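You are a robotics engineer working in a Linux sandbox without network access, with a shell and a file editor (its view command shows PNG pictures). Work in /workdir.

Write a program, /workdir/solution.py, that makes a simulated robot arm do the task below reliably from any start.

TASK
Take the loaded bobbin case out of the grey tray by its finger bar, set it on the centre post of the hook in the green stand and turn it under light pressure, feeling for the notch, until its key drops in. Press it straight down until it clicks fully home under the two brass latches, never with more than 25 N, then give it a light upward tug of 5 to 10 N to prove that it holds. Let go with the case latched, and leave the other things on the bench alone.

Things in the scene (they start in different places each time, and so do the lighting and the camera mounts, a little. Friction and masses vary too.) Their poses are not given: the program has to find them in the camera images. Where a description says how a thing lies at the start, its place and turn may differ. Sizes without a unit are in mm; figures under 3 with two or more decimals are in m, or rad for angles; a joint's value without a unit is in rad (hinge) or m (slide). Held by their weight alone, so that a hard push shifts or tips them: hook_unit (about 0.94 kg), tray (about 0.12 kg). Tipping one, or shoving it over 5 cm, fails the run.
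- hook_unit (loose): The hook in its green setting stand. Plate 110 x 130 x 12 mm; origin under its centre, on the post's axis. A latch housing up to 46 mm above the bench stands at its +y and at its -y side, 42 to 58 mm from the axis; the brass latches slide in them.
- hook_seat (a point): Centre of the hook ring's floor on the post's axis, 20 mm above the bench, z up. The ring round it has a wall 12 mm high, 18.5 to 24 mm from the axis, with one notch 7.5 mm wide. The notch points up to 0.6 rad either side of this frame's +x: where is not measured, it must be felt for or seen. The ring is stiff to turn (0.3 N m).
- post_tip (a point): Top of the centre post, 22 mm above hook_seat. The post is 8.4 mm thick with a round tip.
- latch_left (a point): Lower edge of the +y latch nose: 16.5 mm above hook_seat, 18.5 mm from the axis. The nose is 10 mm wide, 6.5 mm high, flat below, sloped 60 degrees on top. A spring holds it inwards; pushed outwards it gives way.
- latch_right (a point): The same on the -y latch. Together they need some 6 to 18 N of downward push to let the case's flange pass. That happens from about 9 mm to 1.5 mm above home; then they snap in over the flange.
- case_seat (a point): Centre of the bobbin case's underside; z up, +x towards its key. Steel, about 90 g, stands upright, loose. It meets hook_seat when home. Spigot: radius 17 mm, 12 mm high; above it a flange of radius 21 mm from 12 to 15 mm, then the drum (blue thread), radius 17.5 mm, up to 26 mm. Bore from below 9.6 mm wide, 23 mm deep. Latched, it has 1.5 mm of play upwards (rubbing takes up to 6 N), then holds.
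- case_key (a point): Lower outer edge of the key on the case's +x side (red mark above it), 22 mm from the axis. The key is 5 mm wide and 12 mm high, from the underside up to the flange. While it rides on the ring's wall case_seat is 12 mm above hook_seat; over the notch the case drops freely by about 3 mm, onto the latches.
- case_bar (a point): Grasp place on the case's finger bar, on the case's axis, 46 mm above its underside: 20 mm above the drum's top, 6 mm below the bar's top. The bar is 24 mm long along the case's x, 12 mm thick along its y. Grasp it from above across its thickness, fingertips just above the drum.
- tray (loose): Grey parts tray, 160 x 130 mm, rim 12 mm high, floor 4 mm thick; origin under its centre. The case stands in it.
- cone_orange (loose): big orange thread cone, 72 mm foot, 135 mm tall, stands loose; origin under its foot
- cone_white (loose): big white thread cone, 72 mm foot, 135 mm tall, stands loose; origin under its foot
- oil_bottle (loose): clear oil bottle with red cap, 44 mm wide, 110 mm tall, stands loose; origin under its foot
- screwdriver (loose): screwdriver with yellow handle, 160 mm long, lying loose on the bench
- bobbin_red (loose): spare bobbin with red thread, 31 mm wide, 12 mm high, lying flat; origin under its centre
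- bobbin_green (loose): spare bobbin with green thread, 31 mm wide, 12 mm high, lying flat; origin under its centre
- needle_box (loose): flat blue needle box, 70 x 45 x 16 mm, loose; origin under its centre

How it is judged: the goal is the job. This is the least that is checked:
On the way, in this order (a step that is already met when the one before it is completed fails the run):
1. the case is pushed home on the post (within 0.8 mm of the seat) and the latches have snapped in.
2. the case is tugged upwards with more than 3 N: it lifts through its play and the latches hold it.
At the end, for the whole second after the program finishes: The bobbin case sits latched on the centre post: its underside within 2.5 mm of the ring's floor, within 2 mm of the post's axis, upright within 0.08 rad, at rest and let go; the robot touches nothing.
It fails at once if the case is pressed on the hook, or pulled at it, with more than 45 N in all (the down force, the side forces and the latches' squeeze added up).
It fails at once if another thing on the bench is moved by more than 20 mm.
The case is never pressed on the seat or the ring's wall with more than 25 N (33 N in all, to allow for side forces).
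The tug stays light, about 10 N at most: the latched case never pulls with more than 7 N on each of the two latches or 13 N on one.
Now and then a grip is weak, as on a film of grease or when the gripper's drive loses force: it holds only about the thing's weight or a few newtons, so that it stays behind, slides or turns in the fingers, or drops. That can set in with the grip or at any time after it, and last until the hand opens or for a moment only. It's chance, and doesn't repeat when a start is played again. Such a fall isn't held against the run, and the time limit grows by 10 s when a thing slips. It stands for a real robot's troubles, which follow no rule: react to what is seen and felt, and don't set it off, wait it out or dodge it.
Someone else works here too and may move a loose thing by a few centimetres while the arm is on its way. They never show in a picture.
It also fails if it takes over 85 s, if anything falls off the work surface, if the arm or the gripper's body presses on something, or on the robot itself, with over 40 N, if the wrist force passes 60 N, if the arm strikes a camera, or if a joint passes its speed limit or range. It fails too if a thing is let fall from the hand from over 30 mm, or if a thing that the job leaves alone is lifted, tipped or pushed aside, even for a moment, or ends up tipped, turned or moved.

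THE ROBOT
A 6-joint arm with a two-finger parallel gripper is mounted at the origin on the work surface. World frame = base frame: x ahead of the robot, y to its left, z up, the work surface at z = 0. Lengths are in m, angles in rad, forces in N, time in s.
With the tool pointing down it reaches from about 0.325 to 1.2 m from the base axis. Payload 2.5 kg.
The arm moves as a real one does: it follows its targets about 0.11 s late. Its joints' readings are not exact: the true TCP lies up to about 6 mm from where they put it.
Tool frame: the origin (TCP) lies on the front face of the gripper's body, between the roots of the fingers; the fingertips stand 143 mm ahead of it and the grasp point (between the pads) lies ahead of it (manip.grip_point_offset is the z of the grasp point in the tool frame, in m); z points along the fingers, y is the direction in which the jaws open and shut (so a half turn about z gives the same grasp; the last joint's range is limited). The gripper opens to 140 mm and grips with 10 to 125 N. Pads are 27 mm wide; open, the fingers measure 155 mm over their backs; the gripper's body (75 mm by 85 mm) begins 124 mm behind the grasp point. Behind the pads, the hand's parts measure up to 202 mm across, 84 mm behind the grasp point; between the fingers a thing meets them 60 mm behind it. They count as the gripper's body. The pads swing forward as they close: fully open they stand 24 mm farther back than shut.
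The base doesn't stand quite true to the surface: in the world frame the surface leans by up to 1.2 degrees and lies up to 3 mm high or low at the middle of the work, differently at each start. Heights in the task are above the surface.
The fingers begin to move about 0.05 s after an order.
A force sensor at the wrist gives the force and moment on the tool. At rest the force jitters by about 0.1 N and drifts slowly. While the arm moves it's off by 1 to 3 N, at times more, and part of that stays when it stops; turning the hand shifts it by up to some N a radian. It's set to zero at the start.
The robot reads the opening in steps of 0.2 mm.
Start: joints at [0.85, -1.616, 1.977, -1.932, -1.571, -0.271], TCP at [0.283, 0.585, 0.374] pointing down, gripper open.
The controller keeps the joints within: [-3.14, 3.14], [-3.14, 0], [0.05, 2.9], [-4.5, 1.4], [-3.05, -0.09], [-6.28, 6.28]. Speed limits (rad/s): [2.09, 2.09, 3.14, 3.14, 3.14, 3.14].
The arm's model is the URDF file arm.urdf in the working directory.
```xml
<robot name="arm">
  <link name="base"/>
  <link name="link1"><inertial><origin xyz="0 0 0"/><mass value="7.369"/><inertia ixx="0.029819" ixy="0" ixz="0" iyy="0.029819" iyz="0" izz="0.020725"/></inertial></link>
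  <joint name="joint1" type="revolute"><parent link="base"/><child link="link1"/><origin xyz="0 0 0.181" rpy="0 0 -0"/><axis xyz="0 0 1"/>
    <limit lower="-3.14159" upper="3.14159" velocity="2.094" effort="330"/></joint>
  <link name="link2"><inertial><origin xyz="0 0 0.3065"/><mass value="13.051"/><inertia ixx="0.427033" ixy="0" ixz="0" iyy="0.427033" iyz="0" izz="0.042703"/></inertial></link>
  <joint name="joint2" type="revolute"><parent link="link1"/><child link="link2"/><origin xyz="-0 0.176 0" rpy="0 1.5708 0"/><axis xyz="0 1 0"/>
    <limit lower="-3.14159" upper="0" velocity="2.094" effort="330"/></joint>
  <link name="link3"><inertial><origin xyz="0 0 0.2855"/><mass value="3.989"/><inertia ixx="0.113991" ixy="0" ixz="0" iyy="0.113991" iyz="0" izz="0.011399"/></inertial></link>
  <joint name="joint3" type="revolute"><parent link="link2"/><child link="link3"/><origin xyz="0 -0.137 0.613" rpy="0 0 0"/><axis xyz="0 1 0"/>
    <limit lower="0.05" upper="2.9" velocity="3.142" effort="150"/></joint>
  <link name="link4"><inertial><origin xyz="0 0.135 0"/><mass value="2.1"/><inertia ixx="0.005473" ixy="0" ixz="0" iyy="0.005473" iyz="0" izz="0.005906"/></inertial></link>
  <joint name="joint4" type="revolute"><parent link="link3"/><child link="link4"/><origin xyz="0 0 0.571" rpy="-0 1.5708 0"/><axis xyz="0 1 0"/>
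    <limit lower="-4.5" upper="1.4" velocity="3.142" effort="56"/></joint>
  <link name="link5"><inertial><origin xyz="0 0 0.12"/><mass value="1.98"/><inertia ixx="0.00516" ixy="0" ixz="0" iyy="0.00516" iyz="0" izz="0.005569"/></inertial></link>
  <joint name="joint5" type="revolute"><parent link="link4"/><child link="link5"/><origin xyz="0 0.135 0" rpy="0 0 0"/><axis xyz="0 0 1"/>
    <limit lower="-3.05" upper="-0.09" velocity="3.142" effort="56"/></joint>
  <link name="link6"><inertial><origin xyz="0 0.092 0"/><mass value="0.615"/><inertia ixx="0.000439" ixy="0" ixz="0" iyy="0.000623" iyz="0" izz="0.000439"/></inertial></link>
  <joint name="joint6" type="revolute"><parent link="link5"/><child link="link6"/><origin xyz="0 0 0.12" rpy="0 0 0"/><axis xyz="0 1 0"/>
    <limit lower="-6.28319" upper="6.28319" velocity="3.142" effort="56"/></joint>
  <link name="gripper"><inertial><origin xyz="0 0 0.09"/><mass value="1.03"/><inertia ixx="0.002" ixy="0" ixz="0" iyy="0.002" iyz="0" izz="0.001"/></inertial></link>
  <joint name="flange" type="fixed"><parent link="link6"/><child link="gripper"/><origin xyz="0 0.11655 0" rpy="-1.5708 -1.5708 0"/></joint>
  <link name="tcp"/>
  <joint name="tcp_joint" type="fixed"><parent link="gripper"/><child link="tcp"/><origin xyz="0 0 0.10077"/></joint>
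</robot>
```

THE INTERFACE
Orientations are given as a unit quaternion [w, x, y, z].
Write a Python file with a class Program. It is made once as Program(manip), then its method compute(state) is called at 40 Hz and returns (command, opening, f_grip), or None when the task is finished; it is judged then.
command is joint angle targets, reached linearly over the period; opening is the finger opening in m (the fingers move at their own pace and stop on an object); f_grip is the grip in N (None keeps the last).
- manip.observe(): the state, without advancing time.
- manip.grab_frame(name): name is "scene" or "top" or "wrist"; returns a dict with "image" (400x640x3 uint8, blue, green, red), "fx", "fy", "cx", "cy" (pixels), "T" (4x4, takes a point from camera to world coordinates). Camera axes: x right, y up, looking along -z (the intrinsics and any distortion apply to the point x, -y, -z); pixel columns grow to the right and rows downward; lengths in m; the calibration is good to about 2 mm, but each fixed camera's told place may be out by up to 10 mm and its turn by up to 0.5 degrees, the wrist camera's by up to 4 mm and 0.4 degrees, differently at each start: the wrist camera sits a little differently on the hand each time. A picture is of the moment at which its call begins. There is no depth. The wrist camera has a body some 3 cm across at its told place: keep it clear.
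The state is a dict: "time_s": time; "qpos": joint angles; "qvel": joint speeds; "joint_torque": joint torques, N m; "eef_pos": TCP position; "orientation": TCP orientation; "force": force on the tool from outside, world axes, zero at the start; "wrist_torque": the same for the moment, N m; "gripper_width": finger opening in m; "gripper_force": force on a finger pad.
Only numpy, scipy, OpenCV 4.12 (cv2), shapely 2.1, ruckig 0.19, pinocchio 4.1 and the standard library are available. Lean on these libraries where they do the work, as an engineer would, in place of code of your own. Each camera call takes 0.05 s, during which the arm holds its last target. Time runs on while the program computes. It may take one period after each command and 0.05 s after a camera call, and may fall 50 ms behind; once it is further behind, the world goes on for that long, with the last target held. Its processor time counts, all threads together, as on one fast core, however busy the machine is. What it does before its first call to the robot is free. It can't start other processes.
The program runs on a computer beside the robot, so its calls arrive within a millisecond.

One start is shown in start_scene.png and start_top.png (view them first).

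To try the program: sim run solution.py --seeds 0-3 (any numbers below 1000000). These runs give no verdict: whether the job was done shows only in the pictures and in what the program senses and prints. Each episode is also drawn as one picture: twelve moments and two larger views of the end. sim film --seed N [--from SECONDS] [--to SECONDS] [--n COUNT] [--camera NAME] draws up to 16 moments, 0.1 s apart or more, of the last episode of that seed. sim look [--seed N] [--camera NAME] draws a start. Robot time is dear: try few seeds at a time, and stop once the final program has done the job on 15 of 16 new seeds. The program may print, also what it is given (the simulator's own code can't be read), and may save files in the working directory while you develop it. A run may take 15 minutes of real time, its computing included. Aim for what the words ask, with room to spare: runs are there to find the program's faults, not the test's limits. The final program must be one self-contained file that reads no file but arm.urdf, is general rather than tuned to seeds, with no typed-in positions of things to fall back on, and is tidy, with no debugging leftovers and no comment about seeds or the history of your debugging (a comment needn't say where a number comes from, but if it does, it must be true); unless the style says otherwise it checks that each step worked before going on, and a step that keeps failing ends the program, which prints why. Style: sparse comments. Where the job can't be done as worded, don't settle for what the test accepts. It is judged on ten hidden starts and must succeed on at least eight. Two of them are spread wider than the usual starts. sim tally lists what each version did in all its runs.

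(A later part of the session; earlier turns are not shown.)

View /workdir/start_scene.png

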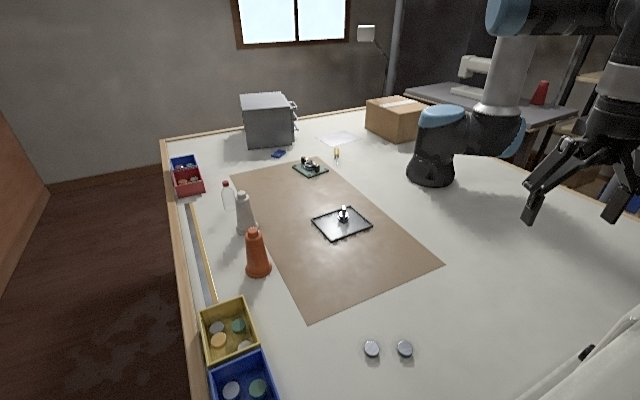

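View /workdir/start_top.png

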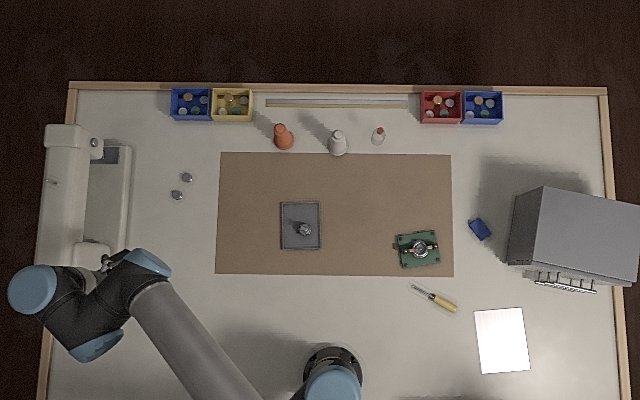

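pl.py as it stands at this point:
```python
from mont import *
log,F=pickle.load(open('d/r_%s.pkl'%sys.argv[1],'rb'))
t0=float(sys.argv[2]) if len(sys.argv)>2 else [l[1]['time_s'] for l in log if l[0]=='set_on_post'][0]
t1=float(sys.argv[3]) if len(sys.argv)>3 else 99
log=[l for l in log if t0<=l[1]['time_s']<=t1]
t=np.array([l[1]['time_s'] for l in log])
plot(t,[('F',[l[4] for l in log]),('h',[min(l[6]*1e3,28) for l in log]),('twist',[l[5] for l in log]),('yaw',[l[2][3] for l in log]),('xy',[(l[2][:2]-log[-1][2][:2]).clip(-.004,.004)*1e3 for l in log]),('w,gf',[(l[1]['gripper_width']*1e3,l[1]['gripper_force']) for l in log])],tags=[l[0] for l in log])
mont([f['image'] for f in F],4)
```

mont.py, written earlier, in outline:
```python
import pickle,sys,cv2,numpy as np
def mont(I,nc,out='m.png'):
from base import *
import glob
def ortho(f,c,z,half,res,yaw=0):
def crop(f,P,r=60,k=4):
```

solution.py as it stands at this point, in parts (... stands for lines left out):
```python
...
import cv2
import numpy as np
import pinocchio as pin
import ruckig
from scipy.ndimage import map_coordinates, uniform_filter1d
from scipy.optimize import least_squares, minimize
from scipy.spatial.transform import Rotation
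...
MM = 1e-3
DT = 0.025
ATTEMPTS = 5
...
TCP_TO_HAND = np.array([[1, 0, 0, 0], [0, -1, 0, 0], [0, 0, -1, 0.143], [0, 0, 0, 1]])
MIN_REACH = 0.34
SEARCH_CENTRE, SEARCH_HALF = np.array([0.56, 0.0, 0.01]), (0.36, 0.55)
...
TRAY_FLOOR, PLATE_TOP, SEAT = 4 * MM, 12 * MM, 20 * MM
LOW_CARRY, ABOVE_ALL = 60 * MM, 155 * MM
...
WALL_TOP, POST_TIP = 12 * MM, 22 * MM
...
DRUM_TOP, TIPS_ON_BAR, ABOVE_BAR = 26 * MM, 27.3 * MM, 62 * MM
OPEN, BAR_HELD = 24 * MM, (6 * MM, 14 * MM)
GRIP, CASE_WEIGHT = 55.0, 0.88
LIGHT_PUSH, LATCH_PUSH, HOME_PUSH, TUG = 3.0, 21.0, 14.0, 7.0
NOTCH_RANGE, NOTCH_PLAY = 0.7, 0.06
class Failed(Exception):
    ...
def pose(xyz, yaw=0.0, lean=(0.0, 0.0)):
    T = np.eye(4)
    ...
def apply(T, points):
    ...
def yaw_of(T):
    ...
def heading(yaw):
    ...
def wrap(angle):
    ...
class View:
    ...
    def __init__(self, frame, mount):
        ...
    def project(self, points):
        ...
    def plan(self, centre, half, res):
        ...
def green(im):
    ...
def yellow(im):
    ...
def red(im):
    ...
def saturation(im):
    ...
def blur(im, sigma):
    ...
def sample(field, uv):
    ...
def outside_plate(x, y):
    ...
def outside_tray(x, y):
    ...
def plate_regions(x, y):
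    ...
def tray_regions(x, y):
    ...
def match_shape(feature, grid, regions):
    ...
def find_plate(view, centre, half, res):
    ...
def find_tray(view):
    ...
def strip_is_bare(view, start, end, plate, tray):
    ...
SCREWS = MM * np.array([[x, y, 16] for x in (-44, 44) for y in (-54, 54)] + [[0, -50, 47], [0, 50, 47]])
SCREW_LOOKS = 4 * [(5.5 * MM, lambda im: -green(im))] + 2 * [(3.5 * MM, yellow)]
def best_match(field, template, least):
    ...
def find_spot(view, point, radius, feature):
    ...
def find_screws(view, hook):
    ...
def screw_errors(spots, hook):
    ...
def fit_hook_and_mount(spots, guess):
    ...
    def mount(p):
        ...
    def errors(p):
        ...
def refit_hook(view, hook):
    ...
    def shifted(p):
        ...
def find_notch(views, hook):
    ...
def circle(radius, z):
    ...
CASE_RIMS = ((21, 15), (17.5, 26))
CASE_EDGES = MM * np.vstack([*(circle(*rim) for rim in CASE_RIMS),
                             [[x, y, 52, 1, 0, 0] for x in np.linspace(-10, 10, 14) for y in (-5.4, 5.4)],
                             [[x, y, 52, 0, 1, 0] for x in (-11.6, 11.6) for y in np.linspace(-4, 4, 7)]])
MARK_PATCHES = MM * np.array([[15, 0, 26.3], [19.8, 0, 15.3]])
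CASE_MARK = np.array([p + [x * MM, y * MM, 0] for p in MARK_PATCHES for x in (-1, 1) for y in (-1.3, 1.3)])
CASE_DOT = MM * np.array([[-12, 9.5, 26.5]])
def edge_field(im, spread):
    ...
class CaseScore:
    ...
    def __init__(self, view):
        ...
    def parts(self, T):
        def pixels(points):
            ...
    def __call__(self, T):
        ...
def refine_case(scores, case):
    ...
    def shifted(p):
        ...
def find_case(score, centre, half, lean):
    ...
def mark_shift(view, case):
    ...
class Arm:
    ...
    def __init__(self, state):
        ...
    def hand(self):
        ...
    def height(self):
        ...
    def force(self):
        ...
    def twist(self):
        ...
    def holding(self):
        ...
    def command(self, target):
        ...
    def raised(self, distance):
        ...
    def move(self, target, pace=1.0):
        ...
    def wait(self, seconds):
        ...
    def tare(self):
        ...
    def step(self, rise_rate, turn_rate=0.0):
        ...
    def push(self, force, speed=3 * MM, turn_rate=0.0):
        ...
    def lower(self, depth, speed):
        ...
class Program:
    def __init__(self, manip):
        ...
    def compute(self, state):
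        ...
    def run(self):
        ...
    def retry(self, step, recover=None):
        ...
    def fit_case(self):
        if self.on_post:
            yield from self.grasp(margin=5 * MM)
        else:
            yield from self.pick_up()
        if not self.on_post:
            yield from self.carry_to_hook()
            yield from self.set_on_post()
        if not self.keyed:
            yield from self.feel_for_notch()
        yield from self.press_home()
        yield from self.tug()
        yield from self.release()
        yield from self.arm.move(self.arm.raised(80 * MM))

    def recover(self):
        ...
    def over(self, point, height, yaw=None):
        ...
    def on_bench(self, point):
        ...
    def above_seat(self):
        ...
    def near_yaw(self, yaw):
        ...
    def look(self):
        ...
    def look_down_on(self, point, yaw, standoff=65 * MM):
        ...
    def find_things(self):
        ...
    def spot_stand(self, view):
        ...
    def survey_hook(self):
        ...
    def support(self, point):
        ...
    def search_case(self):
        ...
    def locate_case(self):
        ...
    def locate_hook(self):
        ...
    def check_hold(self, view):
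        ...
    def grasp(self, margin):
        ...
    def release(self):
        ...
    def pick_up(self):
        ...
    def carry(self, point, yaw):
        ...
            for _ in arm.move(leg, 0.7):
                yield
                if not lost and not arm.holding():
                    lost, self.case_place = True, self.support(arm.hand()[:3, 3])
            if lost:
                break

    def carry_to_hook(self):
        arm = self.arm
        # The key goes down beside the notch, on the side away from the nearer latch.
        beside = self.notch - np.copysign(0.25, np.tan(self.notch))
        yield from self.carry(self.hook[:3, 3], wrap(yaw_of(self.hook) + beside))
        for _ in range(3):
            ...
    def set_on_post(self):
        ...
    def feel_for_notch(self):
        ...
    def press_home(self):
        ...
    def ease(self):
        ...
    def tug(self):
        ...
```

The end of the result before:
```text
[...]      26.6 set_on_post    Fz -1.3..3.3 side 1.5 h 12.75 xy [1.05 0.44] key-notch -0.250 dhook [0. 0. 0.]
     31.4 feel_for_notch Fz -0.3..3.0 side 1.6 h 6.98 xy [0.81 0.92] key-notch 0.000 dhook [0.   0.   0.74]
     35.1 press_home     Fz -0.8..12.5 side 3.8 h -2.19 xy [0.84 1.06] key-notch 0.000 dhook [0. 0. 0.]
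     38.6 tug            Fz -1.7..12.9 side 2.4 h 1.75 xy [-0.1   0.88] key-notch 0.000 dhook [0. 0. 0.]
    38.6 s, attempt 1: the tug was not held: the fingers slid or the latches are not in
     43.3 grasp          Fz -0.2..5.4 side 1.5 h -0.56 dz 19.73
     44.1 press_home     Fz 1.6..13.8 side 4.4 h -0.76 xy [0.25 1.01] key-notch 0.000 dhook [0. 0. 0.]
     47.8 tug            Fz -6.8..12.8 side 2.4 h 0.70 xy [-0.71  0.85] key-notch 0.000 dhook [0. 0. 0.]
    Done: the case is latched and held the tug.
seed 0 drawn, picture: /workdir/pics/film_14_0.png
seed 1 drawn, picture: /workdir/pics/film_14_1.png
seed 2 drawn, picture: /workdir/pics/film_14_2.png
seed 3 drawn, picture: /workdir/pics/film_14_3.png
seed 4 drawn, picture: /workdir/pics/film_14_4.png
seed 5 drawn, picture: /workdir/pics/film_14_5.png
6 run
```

```bash
cd /workdir; python3 pl.py c546a5 19 23; cat > t7.py <<'E'
import sys,pickle,mont,glob
from solution import *
import solution as S
np.set_printoptions(precision=1,suppress=True,linewidth=170)
D=[]
for id in '4e4182 bc5cff fb80a2 18acf1 c546a5 f05a94 217039057'.split():
    log,F=pickle.load(open('d/r_%s.pkl'%id,'rb'))
    k=[i for i in range(len(log)-1) if log[i][0]=='set_on_post' and log[i+1][0]!='set_on_post'][0]
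    truth=log[k][3][:3,3]-[0,0,TIPS_ON_BAR+SEAT+WALL_TOP]
    spots=[]
    for f in F[1:5]:
        v=View(f,np.eye(4)); v.hand=f['hand']; v.f0=v.focal.copy(); P=find_plate(v,truth+[0,0,.012],.14,.0025); H=pose(P[:3,3]-[0,0,.012],yaw_of(P)); spots+=find_screws(v,H)
    D.append((id,truth,H,spots,F[1]['fx']))
pickle.dump(D,open('d/spots.pkl','wb'))
E
python3 t7.py; cat > t8.py <<'E'
import pickle
from solution import *
np.set_printoptions(precision=1,suppress=True,linewidth=170)
for id,truth,H,spots,fx in pickle.load(open('d/spots.pkl','rb')):
  print(id,fx)
  for sd,sf,sk in ((1e-6,1e-6,1e-6),(.006,1e-6,1e-6),(1e-6,.02,1e-6),(.006,.02,1e-6),(.006,.02,.1)):
    def err(p):
        M=pose(p[6:9],p[9],p[10:12]); T=pose(p[:3],p[3],p[4:6]); e=[]
        for v,P,uv in spots:
            h=v.hand[:3,3]; v.T=pose(h,0,p[12:14])@pose(-h)@v.told@M; v.focal=v.f0*(1+p[14])
            u=v.project(apply(T,P))-v.centre; u=u*(1+p[15]*(u@u)/v.f0[0]**2); e+=list(u+v.centre-uv)
        return np.r_[e,.25*np.r_[p[4:6]/.012,p[6:9]/.0025,p[9:12]/.004,p[12:14]/sd,p[14]/sf,p[15]/sk]]
    r=least_squares(err,np.r_[H[:3,3],yaw_of(H),np.zeros(12)],x_scale=1e-3,loss='soft_l1',f_scale=.3);p=r.x*1e3
    print('  cost %.2f'%r.cost,'err',p[:3]-truth*1e3,'lean',p[4:6],'mount',p[6:12],'delta',p[12:14],'f,k',p[14:])
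E
python3 t8.py
```

View /workdir/m2.png

```text
4e4182 424.8251253367053
  cost 1.06 err [-2.2  1.7 -4.7] lean [ 7.2 18.7] mount [-1.2  1.9  0.4 -5.5  0.8 -3.1] delta [-0. -0.] f,k [0. 0.]
  cost 1.00 err [-2.   1.  -4.6] lean [ 3.8 17.8] mount [-1.   2.3  0.4 -2.8 -0.5 -2.8] delta [-4.4 -1.3] f,k [0. 0.]
  cost 1.01 err [-2.2  1.7 -8.1] lean [ 7.4 18.3] mount [-1.3  2.2  0.4 -5.7  2.  -3.2] delta [-0. -0.] f,k [10.6  0. ]
  cost 0.95 err [-2.   1.  -8.1] lean [ 3.8 17.5] mount [-1.   2.7  0.5 -2.8  0.6 -2.9] delta [-4.5 -1.1] f,k [10.8  0. ]
  cost 0.87 err [-2.1  1.1 -7.4] lean [ 4.4 18.4] mount [-1.   2.4  0.4 -3.1  1.2 -2.9] delta [-4.1 -0.8] f,k [ 6.1 23.9]
bc5cff 424.8251253367053
  cost 0.78 err [-1.8 -0.5 -1.3] lean [ 1.4 13.9] mount [ 2.3 -0.1 -0.  -1.3  4.9 -2.3] delta [ 0. -0.] f,k [0. 0.]
  cost 0.71 err [-1.2 -0.2 -1. ] lean [ 3.2 11.2] mount [ 2.4  0.9  0.2 -1.5  2.1 -2.2] delta [ 2.1 -4.2] f,k [0. 0.]
  cost 0.76 err [-1.8 -0.5 -3.5] lean [ 1.6 13.7] mount [ 2.3  0.1  0.  -1.4  5.7 -2.3] delta [ 0. -0.] f,k [7. 0.]
  cost 0.68 err [-1.2 -0.2 -3.3] lean [ 3.4 11. ] mount [ 2.4  1.2  0.3 -1.6  2.7 -2.2] delta [ 2.1 -4.3] f,k [7.1 0. ]
  cost 0.67 err [-1.2 -0.3 -3.1] lean [ 3.  11.1] mount [ 2.4  1.   0.2 -1.4  3.1 -2.2] delta [ 1.7 -4.2] f,k [5.5 9.8]
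fb80a2 424.8251253367053
  cost 0.79 err [-1.7  1.6 -5.9] lean [15.5 10.4] mount [ 0.6  2.8  0.5  1.7 -0.9  5. ] delta [0. 0.] f,k [0. 0.]
  cost 0.78 err [-2.   1.7 -6. ] lean [15.9 11.6] mount [0.6 2.4 0.4 1.6 0.3 5. ] delta [0.8 1.8] f,k [0. 0.]
  cost 0.70 err [ -1.7   1.6 -11. ] lean [15.9 10.3] mount [0.5 3.6 0.5 1.6 0.  4.6] delta [0. 0.] f,k [15.5  0. ]
  cost 0.68 err [ -2.1   1.7 -11.2] lean [16.2 11.6] mount [0.5 3.1 0.5 1.6 1.5 4.5] delta [0.8 2.1] f,k [15.8  0. ]
  cost 0.66 err [ -2.1   1.8 -10.9] lean [16.5 12.1] mount [0.4 2.9 0.5 1.7 1.8 4.3] delta [1.1 2.4] f,k [14.  9.]
18acf1 424.8251253367053
  cost 1.25 err [1.  0.1 1.2] lean [ 3.6 -7.1] mount [ 0.8 -0.6 -0.1 -4.3  1.7  1.1] delta [ 0. -0.] f,k [0. 0.]
  cost 1.21 err [1.5 0.3 1.3] lean [ 4.4 -9.3] mount [ 0.6  0.1  0.  -4.8 -0.2  0.7] delta [ 1.5 -3.4] f,k [0. 0.]
  cost 1.03 err [ 1.1  0.1 -7.7] lean [ 3.3 -8. ] mount [ 0.8  0.3  0.1 -4.4  4.7  1. ] delta [ 0. -0.] f,k [27.4  0. ]
  cost 0.98 err [ 1.7  0.3 -7.5] lean [  3.8 -10.7] mount [ 0.7  1.2  0.3 -4.7  2.2  0.7] delta [ 1.  -4.1] f,k [27.5  0. ]
  cost 0.90 err [ 1.4  0.4 -7.2] lean [ 3.9 -9.7] mount [ 0.6  0.5  0.1 -5.6  4.   0.8] delta [ 1.8 -2.3] f,k [24.3 17.4]
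c546a5 424.8251253367053
  cost 0.86 err [ -3.   -0.1 -13.7] lean [-1.8 30.3] mount [ 0.1 -1.3 -0.3 -4.6  1.5 -0.5] delta [-0. -0.] f,k [-0.  0.]
  cost 0.84 err [ -2.8  -0.3 -13.6] lean [-2.9 29.5] mount [ 0.2 -0.9 -0.2 -3.9  0.3 -0.4] delta [-1.6 -1.5] f,k [-0.  0.]
  cost 0.85 err [ -3.   -0.1 -12.7] lean [-1.8 30.5] mount [ 0.2 -1.4 -0.3 -4.6  1.1 -0.5] delta [-0. -0.] f,k [-3.3  0. ]
  cost 0.84 err [ -2.8  -0.3 -12.6] lean [-3.  29.6] mount [ 0.3 -1.  -0.2 -3.8 -0.  -0.4] delta [-1.6 -1.4] f,k [-3.2  0. ]
  cost 0.81 err [ -2.8  -0.3 -11.9] lean [-3. 30.] mount [ 0.2 -1.3 -0.3 -4.   0.3 -0.4] delta [-1.4 -1.3] f,k [-6.9 12.1]
f05a94 424.8251253367053
  cost 1.94 err [-2.5  1.7 -2.4] lean [32.5 18. ] mount [-0.7 -4.  -0.5  2.   1.9  0.6] delta [-0. -0.] f,k [0. 0.]
  cost 1.90 err [-2.   1.7 -2.4] lean [32.7 15.4] mount [-0.8 -3.3 -0.5  1.3  0.   0.6] delta [ 0.2 -3.8] f,k [0. 0.]
  cost 1.68 err [ -2.5   1.7 -13. ] lean [31.2 18.2] mount [-0.6 -2.7 -0.5  3.4  4.9  0.6] delta [ 0. -0.] f,k [32.1  0. ]
  cost 1.63 err [ -1.9   1.9 -12.8] lean [31.9 15.2] mount [-0.8 -1.9 -0.4  1.9  2.7  0.5] delta [ 1.2 -4. ] f,k [31.8  0. ]
  cost 1.53 err [ -2.    1.9 -12.2] lean [33.2 16. ] mount [-0.7 -2.5 -0.4  2.2  3.9  0.6] delta [ 1.5 -3. ] f,k [27.2 22.4]
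217039057 424.8251253367053
  cost 1.10 err [ 0.5 -0.1 -1.1] lean [-3.  -2.8] mount [-1.   0.1  0.  -0.6  2.8 -2.2] delta [ 0. -0.] f,k [0. 0.]
  cost 1.01 err [ 1.1  0.1 -0.8] lean [-2.  -5.9] mount [-1.   1.2  0.3 -0.9 -0.5 -2.2] delta [ 1.7 -4.7] f,k [0. 0.]
  cost 0.98 err [ 0.5 -0.1 -6.3] lean [-2.6 -3.9] mount [-1.   0.7  0.1 -0.8  4.5 -2.3] delta [ 0. -0.] f,k [16.5  0. ]
  cost 0.90 err [ 1.2  0.1 -5.9] lean [-1.7 -6.8] mount [-1.1  1.8  0.4 -1.   1.1 -2.3] delta [ 1.7 -4.5] f,k [15.7  0. ]
  cost 0.84 err [ 1.1  0.1 -4.5] lean [-2.  -6.4] mount [-1.   1.5  0.3 -0.7  1.3 -2.1] delta [ 1.3 -4.5] f,k [ 9.5 20.9]
```

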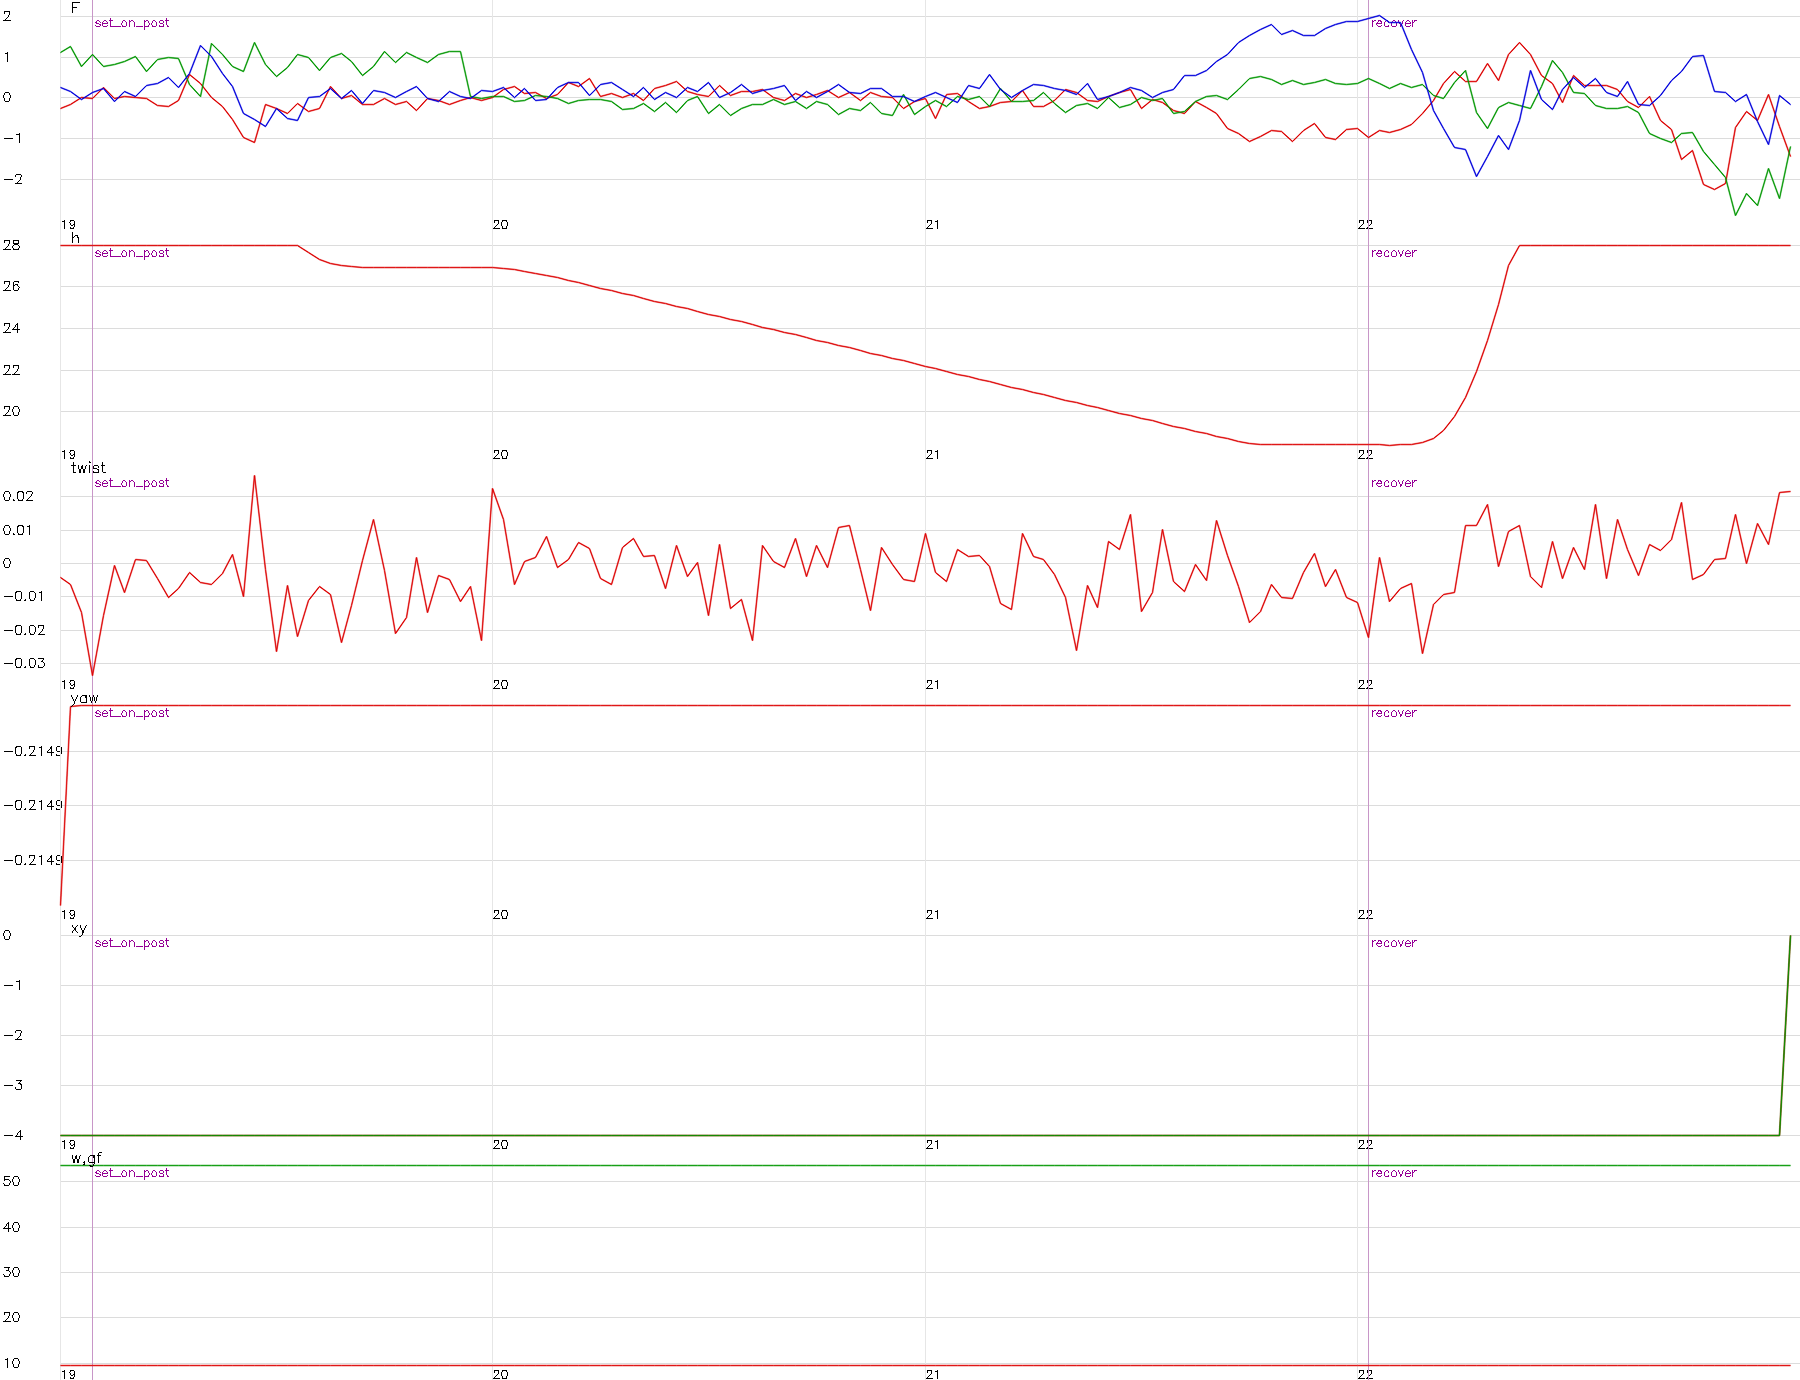

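```bash
cd /workdir; cat > t9.py <<'E'
import sys,pickle,mont
from solution import *
I=[]
for id in sys.argv[1:]:
  log,F=pickle.load(open('d/r_%s.pkl'%id,'rb'))
  k=[i for i,f in enumerate(F) if f['tag']=='carry_to_hook'][0]
  for f in (F[k-1],F[k]):
        v=View(f,f['M']); C=f['hand']@pose([0,0,-TIPS_ON_BAR]); u,w=v.project(apply(C,np.array([0.003,0,.03]))); k=4;r=60
        M=np.array([[k,0,k*(r-u)],[0,k,k*(r-w)]]); im=cv2.warpAffine(v.image,M,(2*r*k,2*r*k),flags=cv2.INTER_CUBIC)
        im=(im*1.6).clip(0,255).astype(np.uint8)
        for P,c in ((CASE_EDGES[:,:3],(0,255,0)),(CASE_MARK,(255,255,0)),(np.array([[.0135,y,TIPS_ON_BAR] for y in (-.012,-.006,.006,.012)]),(0,0,255))):
            for p in v.project(apply(C,P)): cv2.circle(im,tuple(int(round(a)) for a in M@[*p,1]),1,c,-1)
        cv2.putText(im,id,(5,15),0,.5,(255,255,255)); I.append(im)
mont.mont(I,4)
E
python3 t9.py 4e4182 fb80a2 c546a5 bc5cff 18acf1 f05a94; sim film --seed 4 --from 20.5 --to 22 --n 2 --camera wrist
```

View /workdir/m.png

```text
picture: /workdir/pics/part_0_4.png
```

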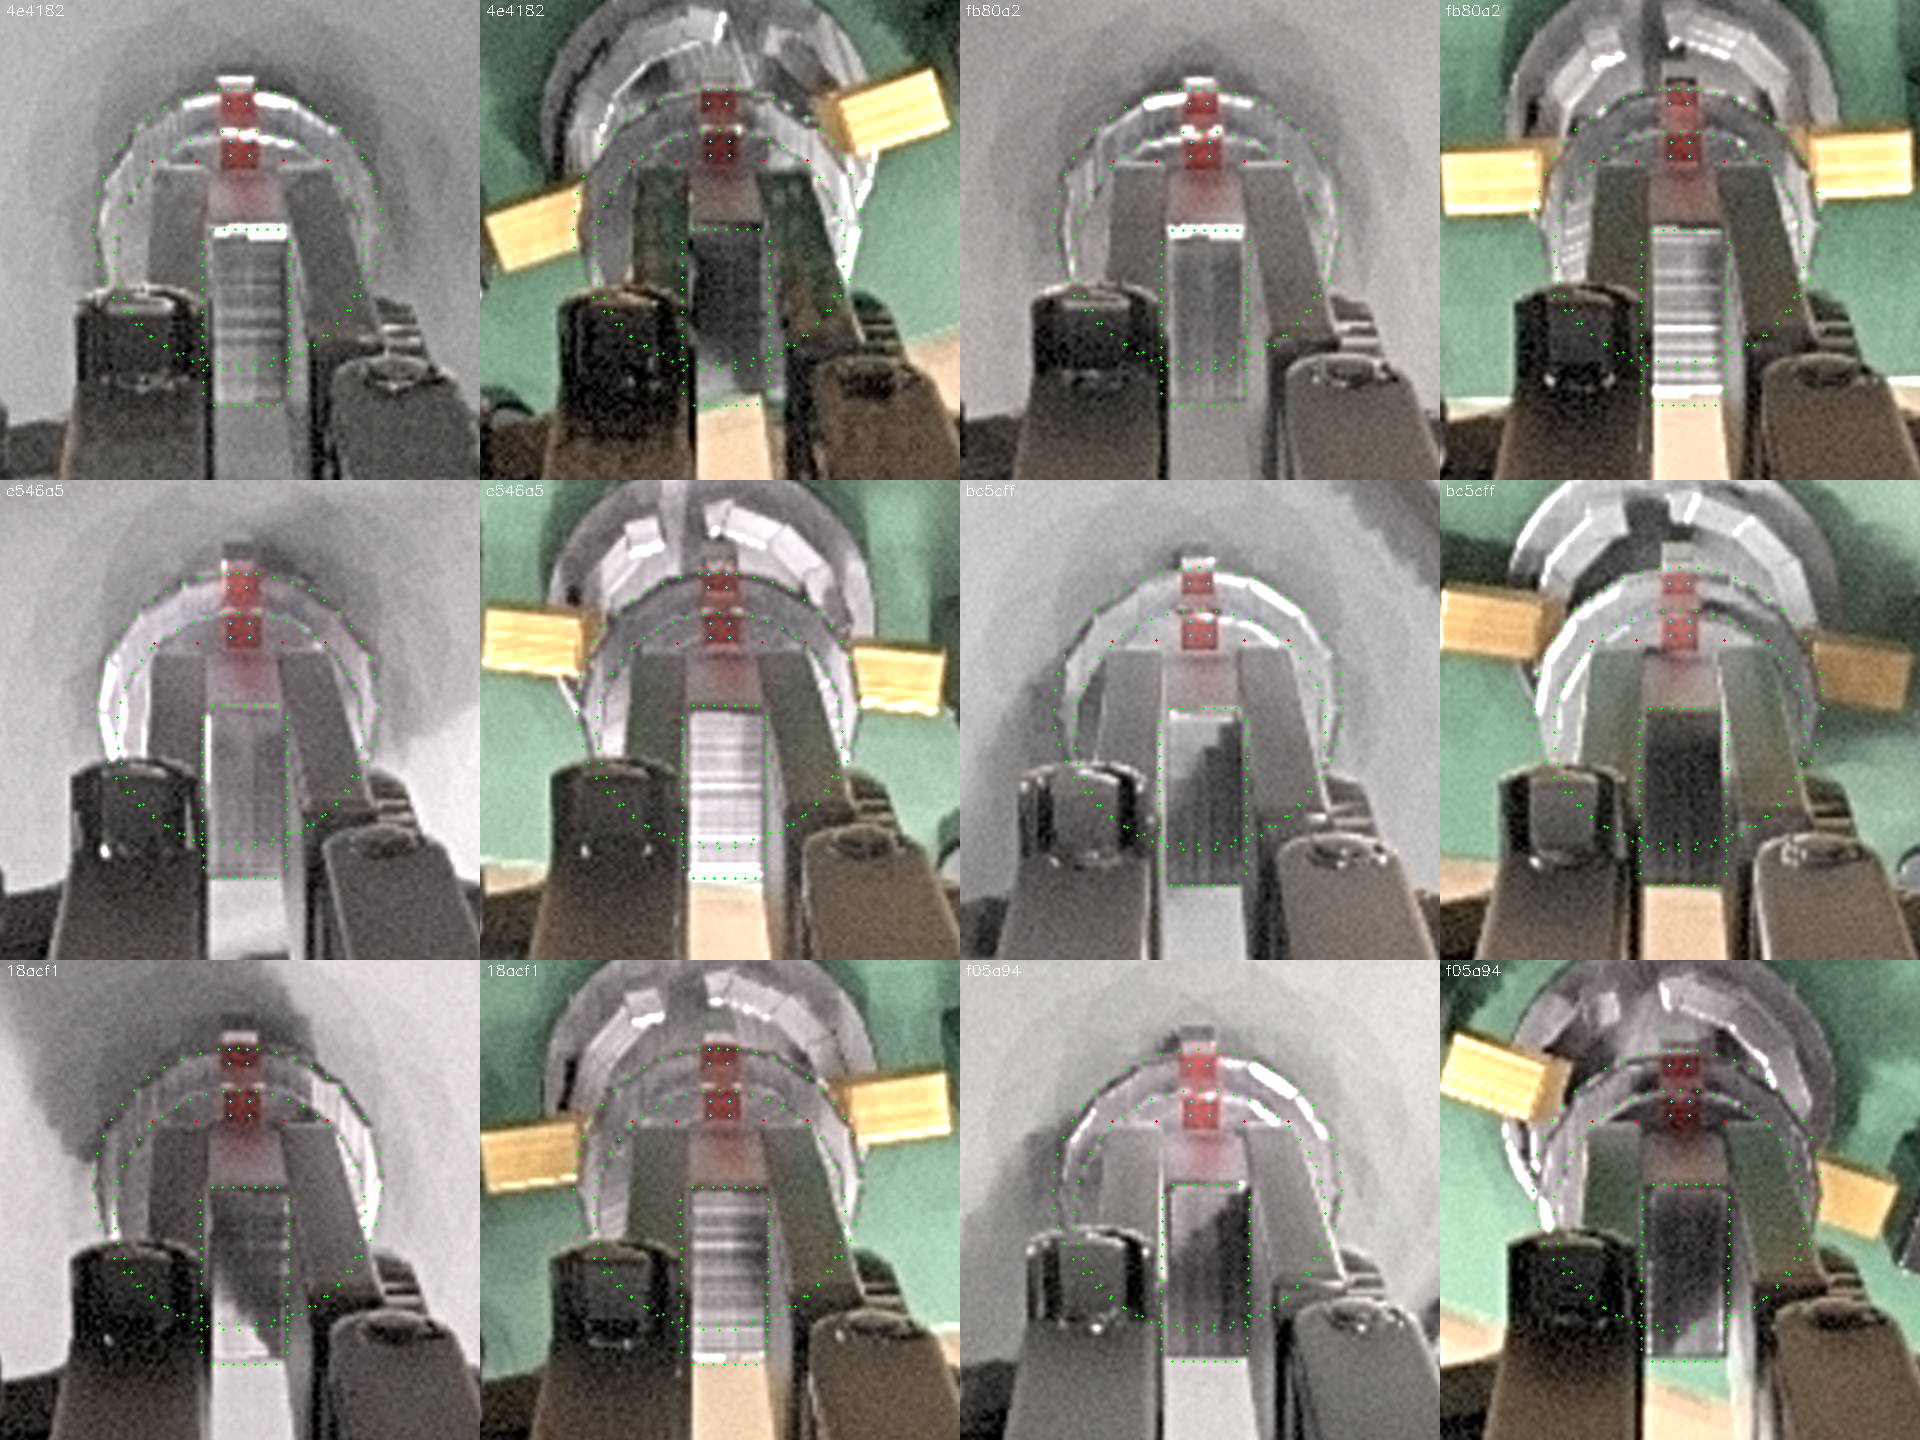

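```bash
cd /workdir; cat > t10.py <<'E'
from mont import *
I=[]
for id,a,b in (('4e4182',17,24),('fb80a2',17,24),('bc5cff',17,24),('f05a94',22,48),('18acf1',20,29)):
    log,F=pickle.load(open('d/r_%s.pkl'%id,'rb')); log=[l for l in log if a<l[1]['time_s']<b]
    t=np.array([l[1]['time_s'] for l in log])
    I.append(plot(t,[(id+' F',[l[4] for l in log]),('w*5,gf,h',[(l[1]['gripper_width']*5e3,l[1]['gripper_force'],min(l[6]*2e3,60)) for l in log])],None,H=170,tags=[l[0] for l in log]))
cv2.imwrite('m2.png',np.vstack(I))
E
python3 t10.py
```

View /workdir/m2.png

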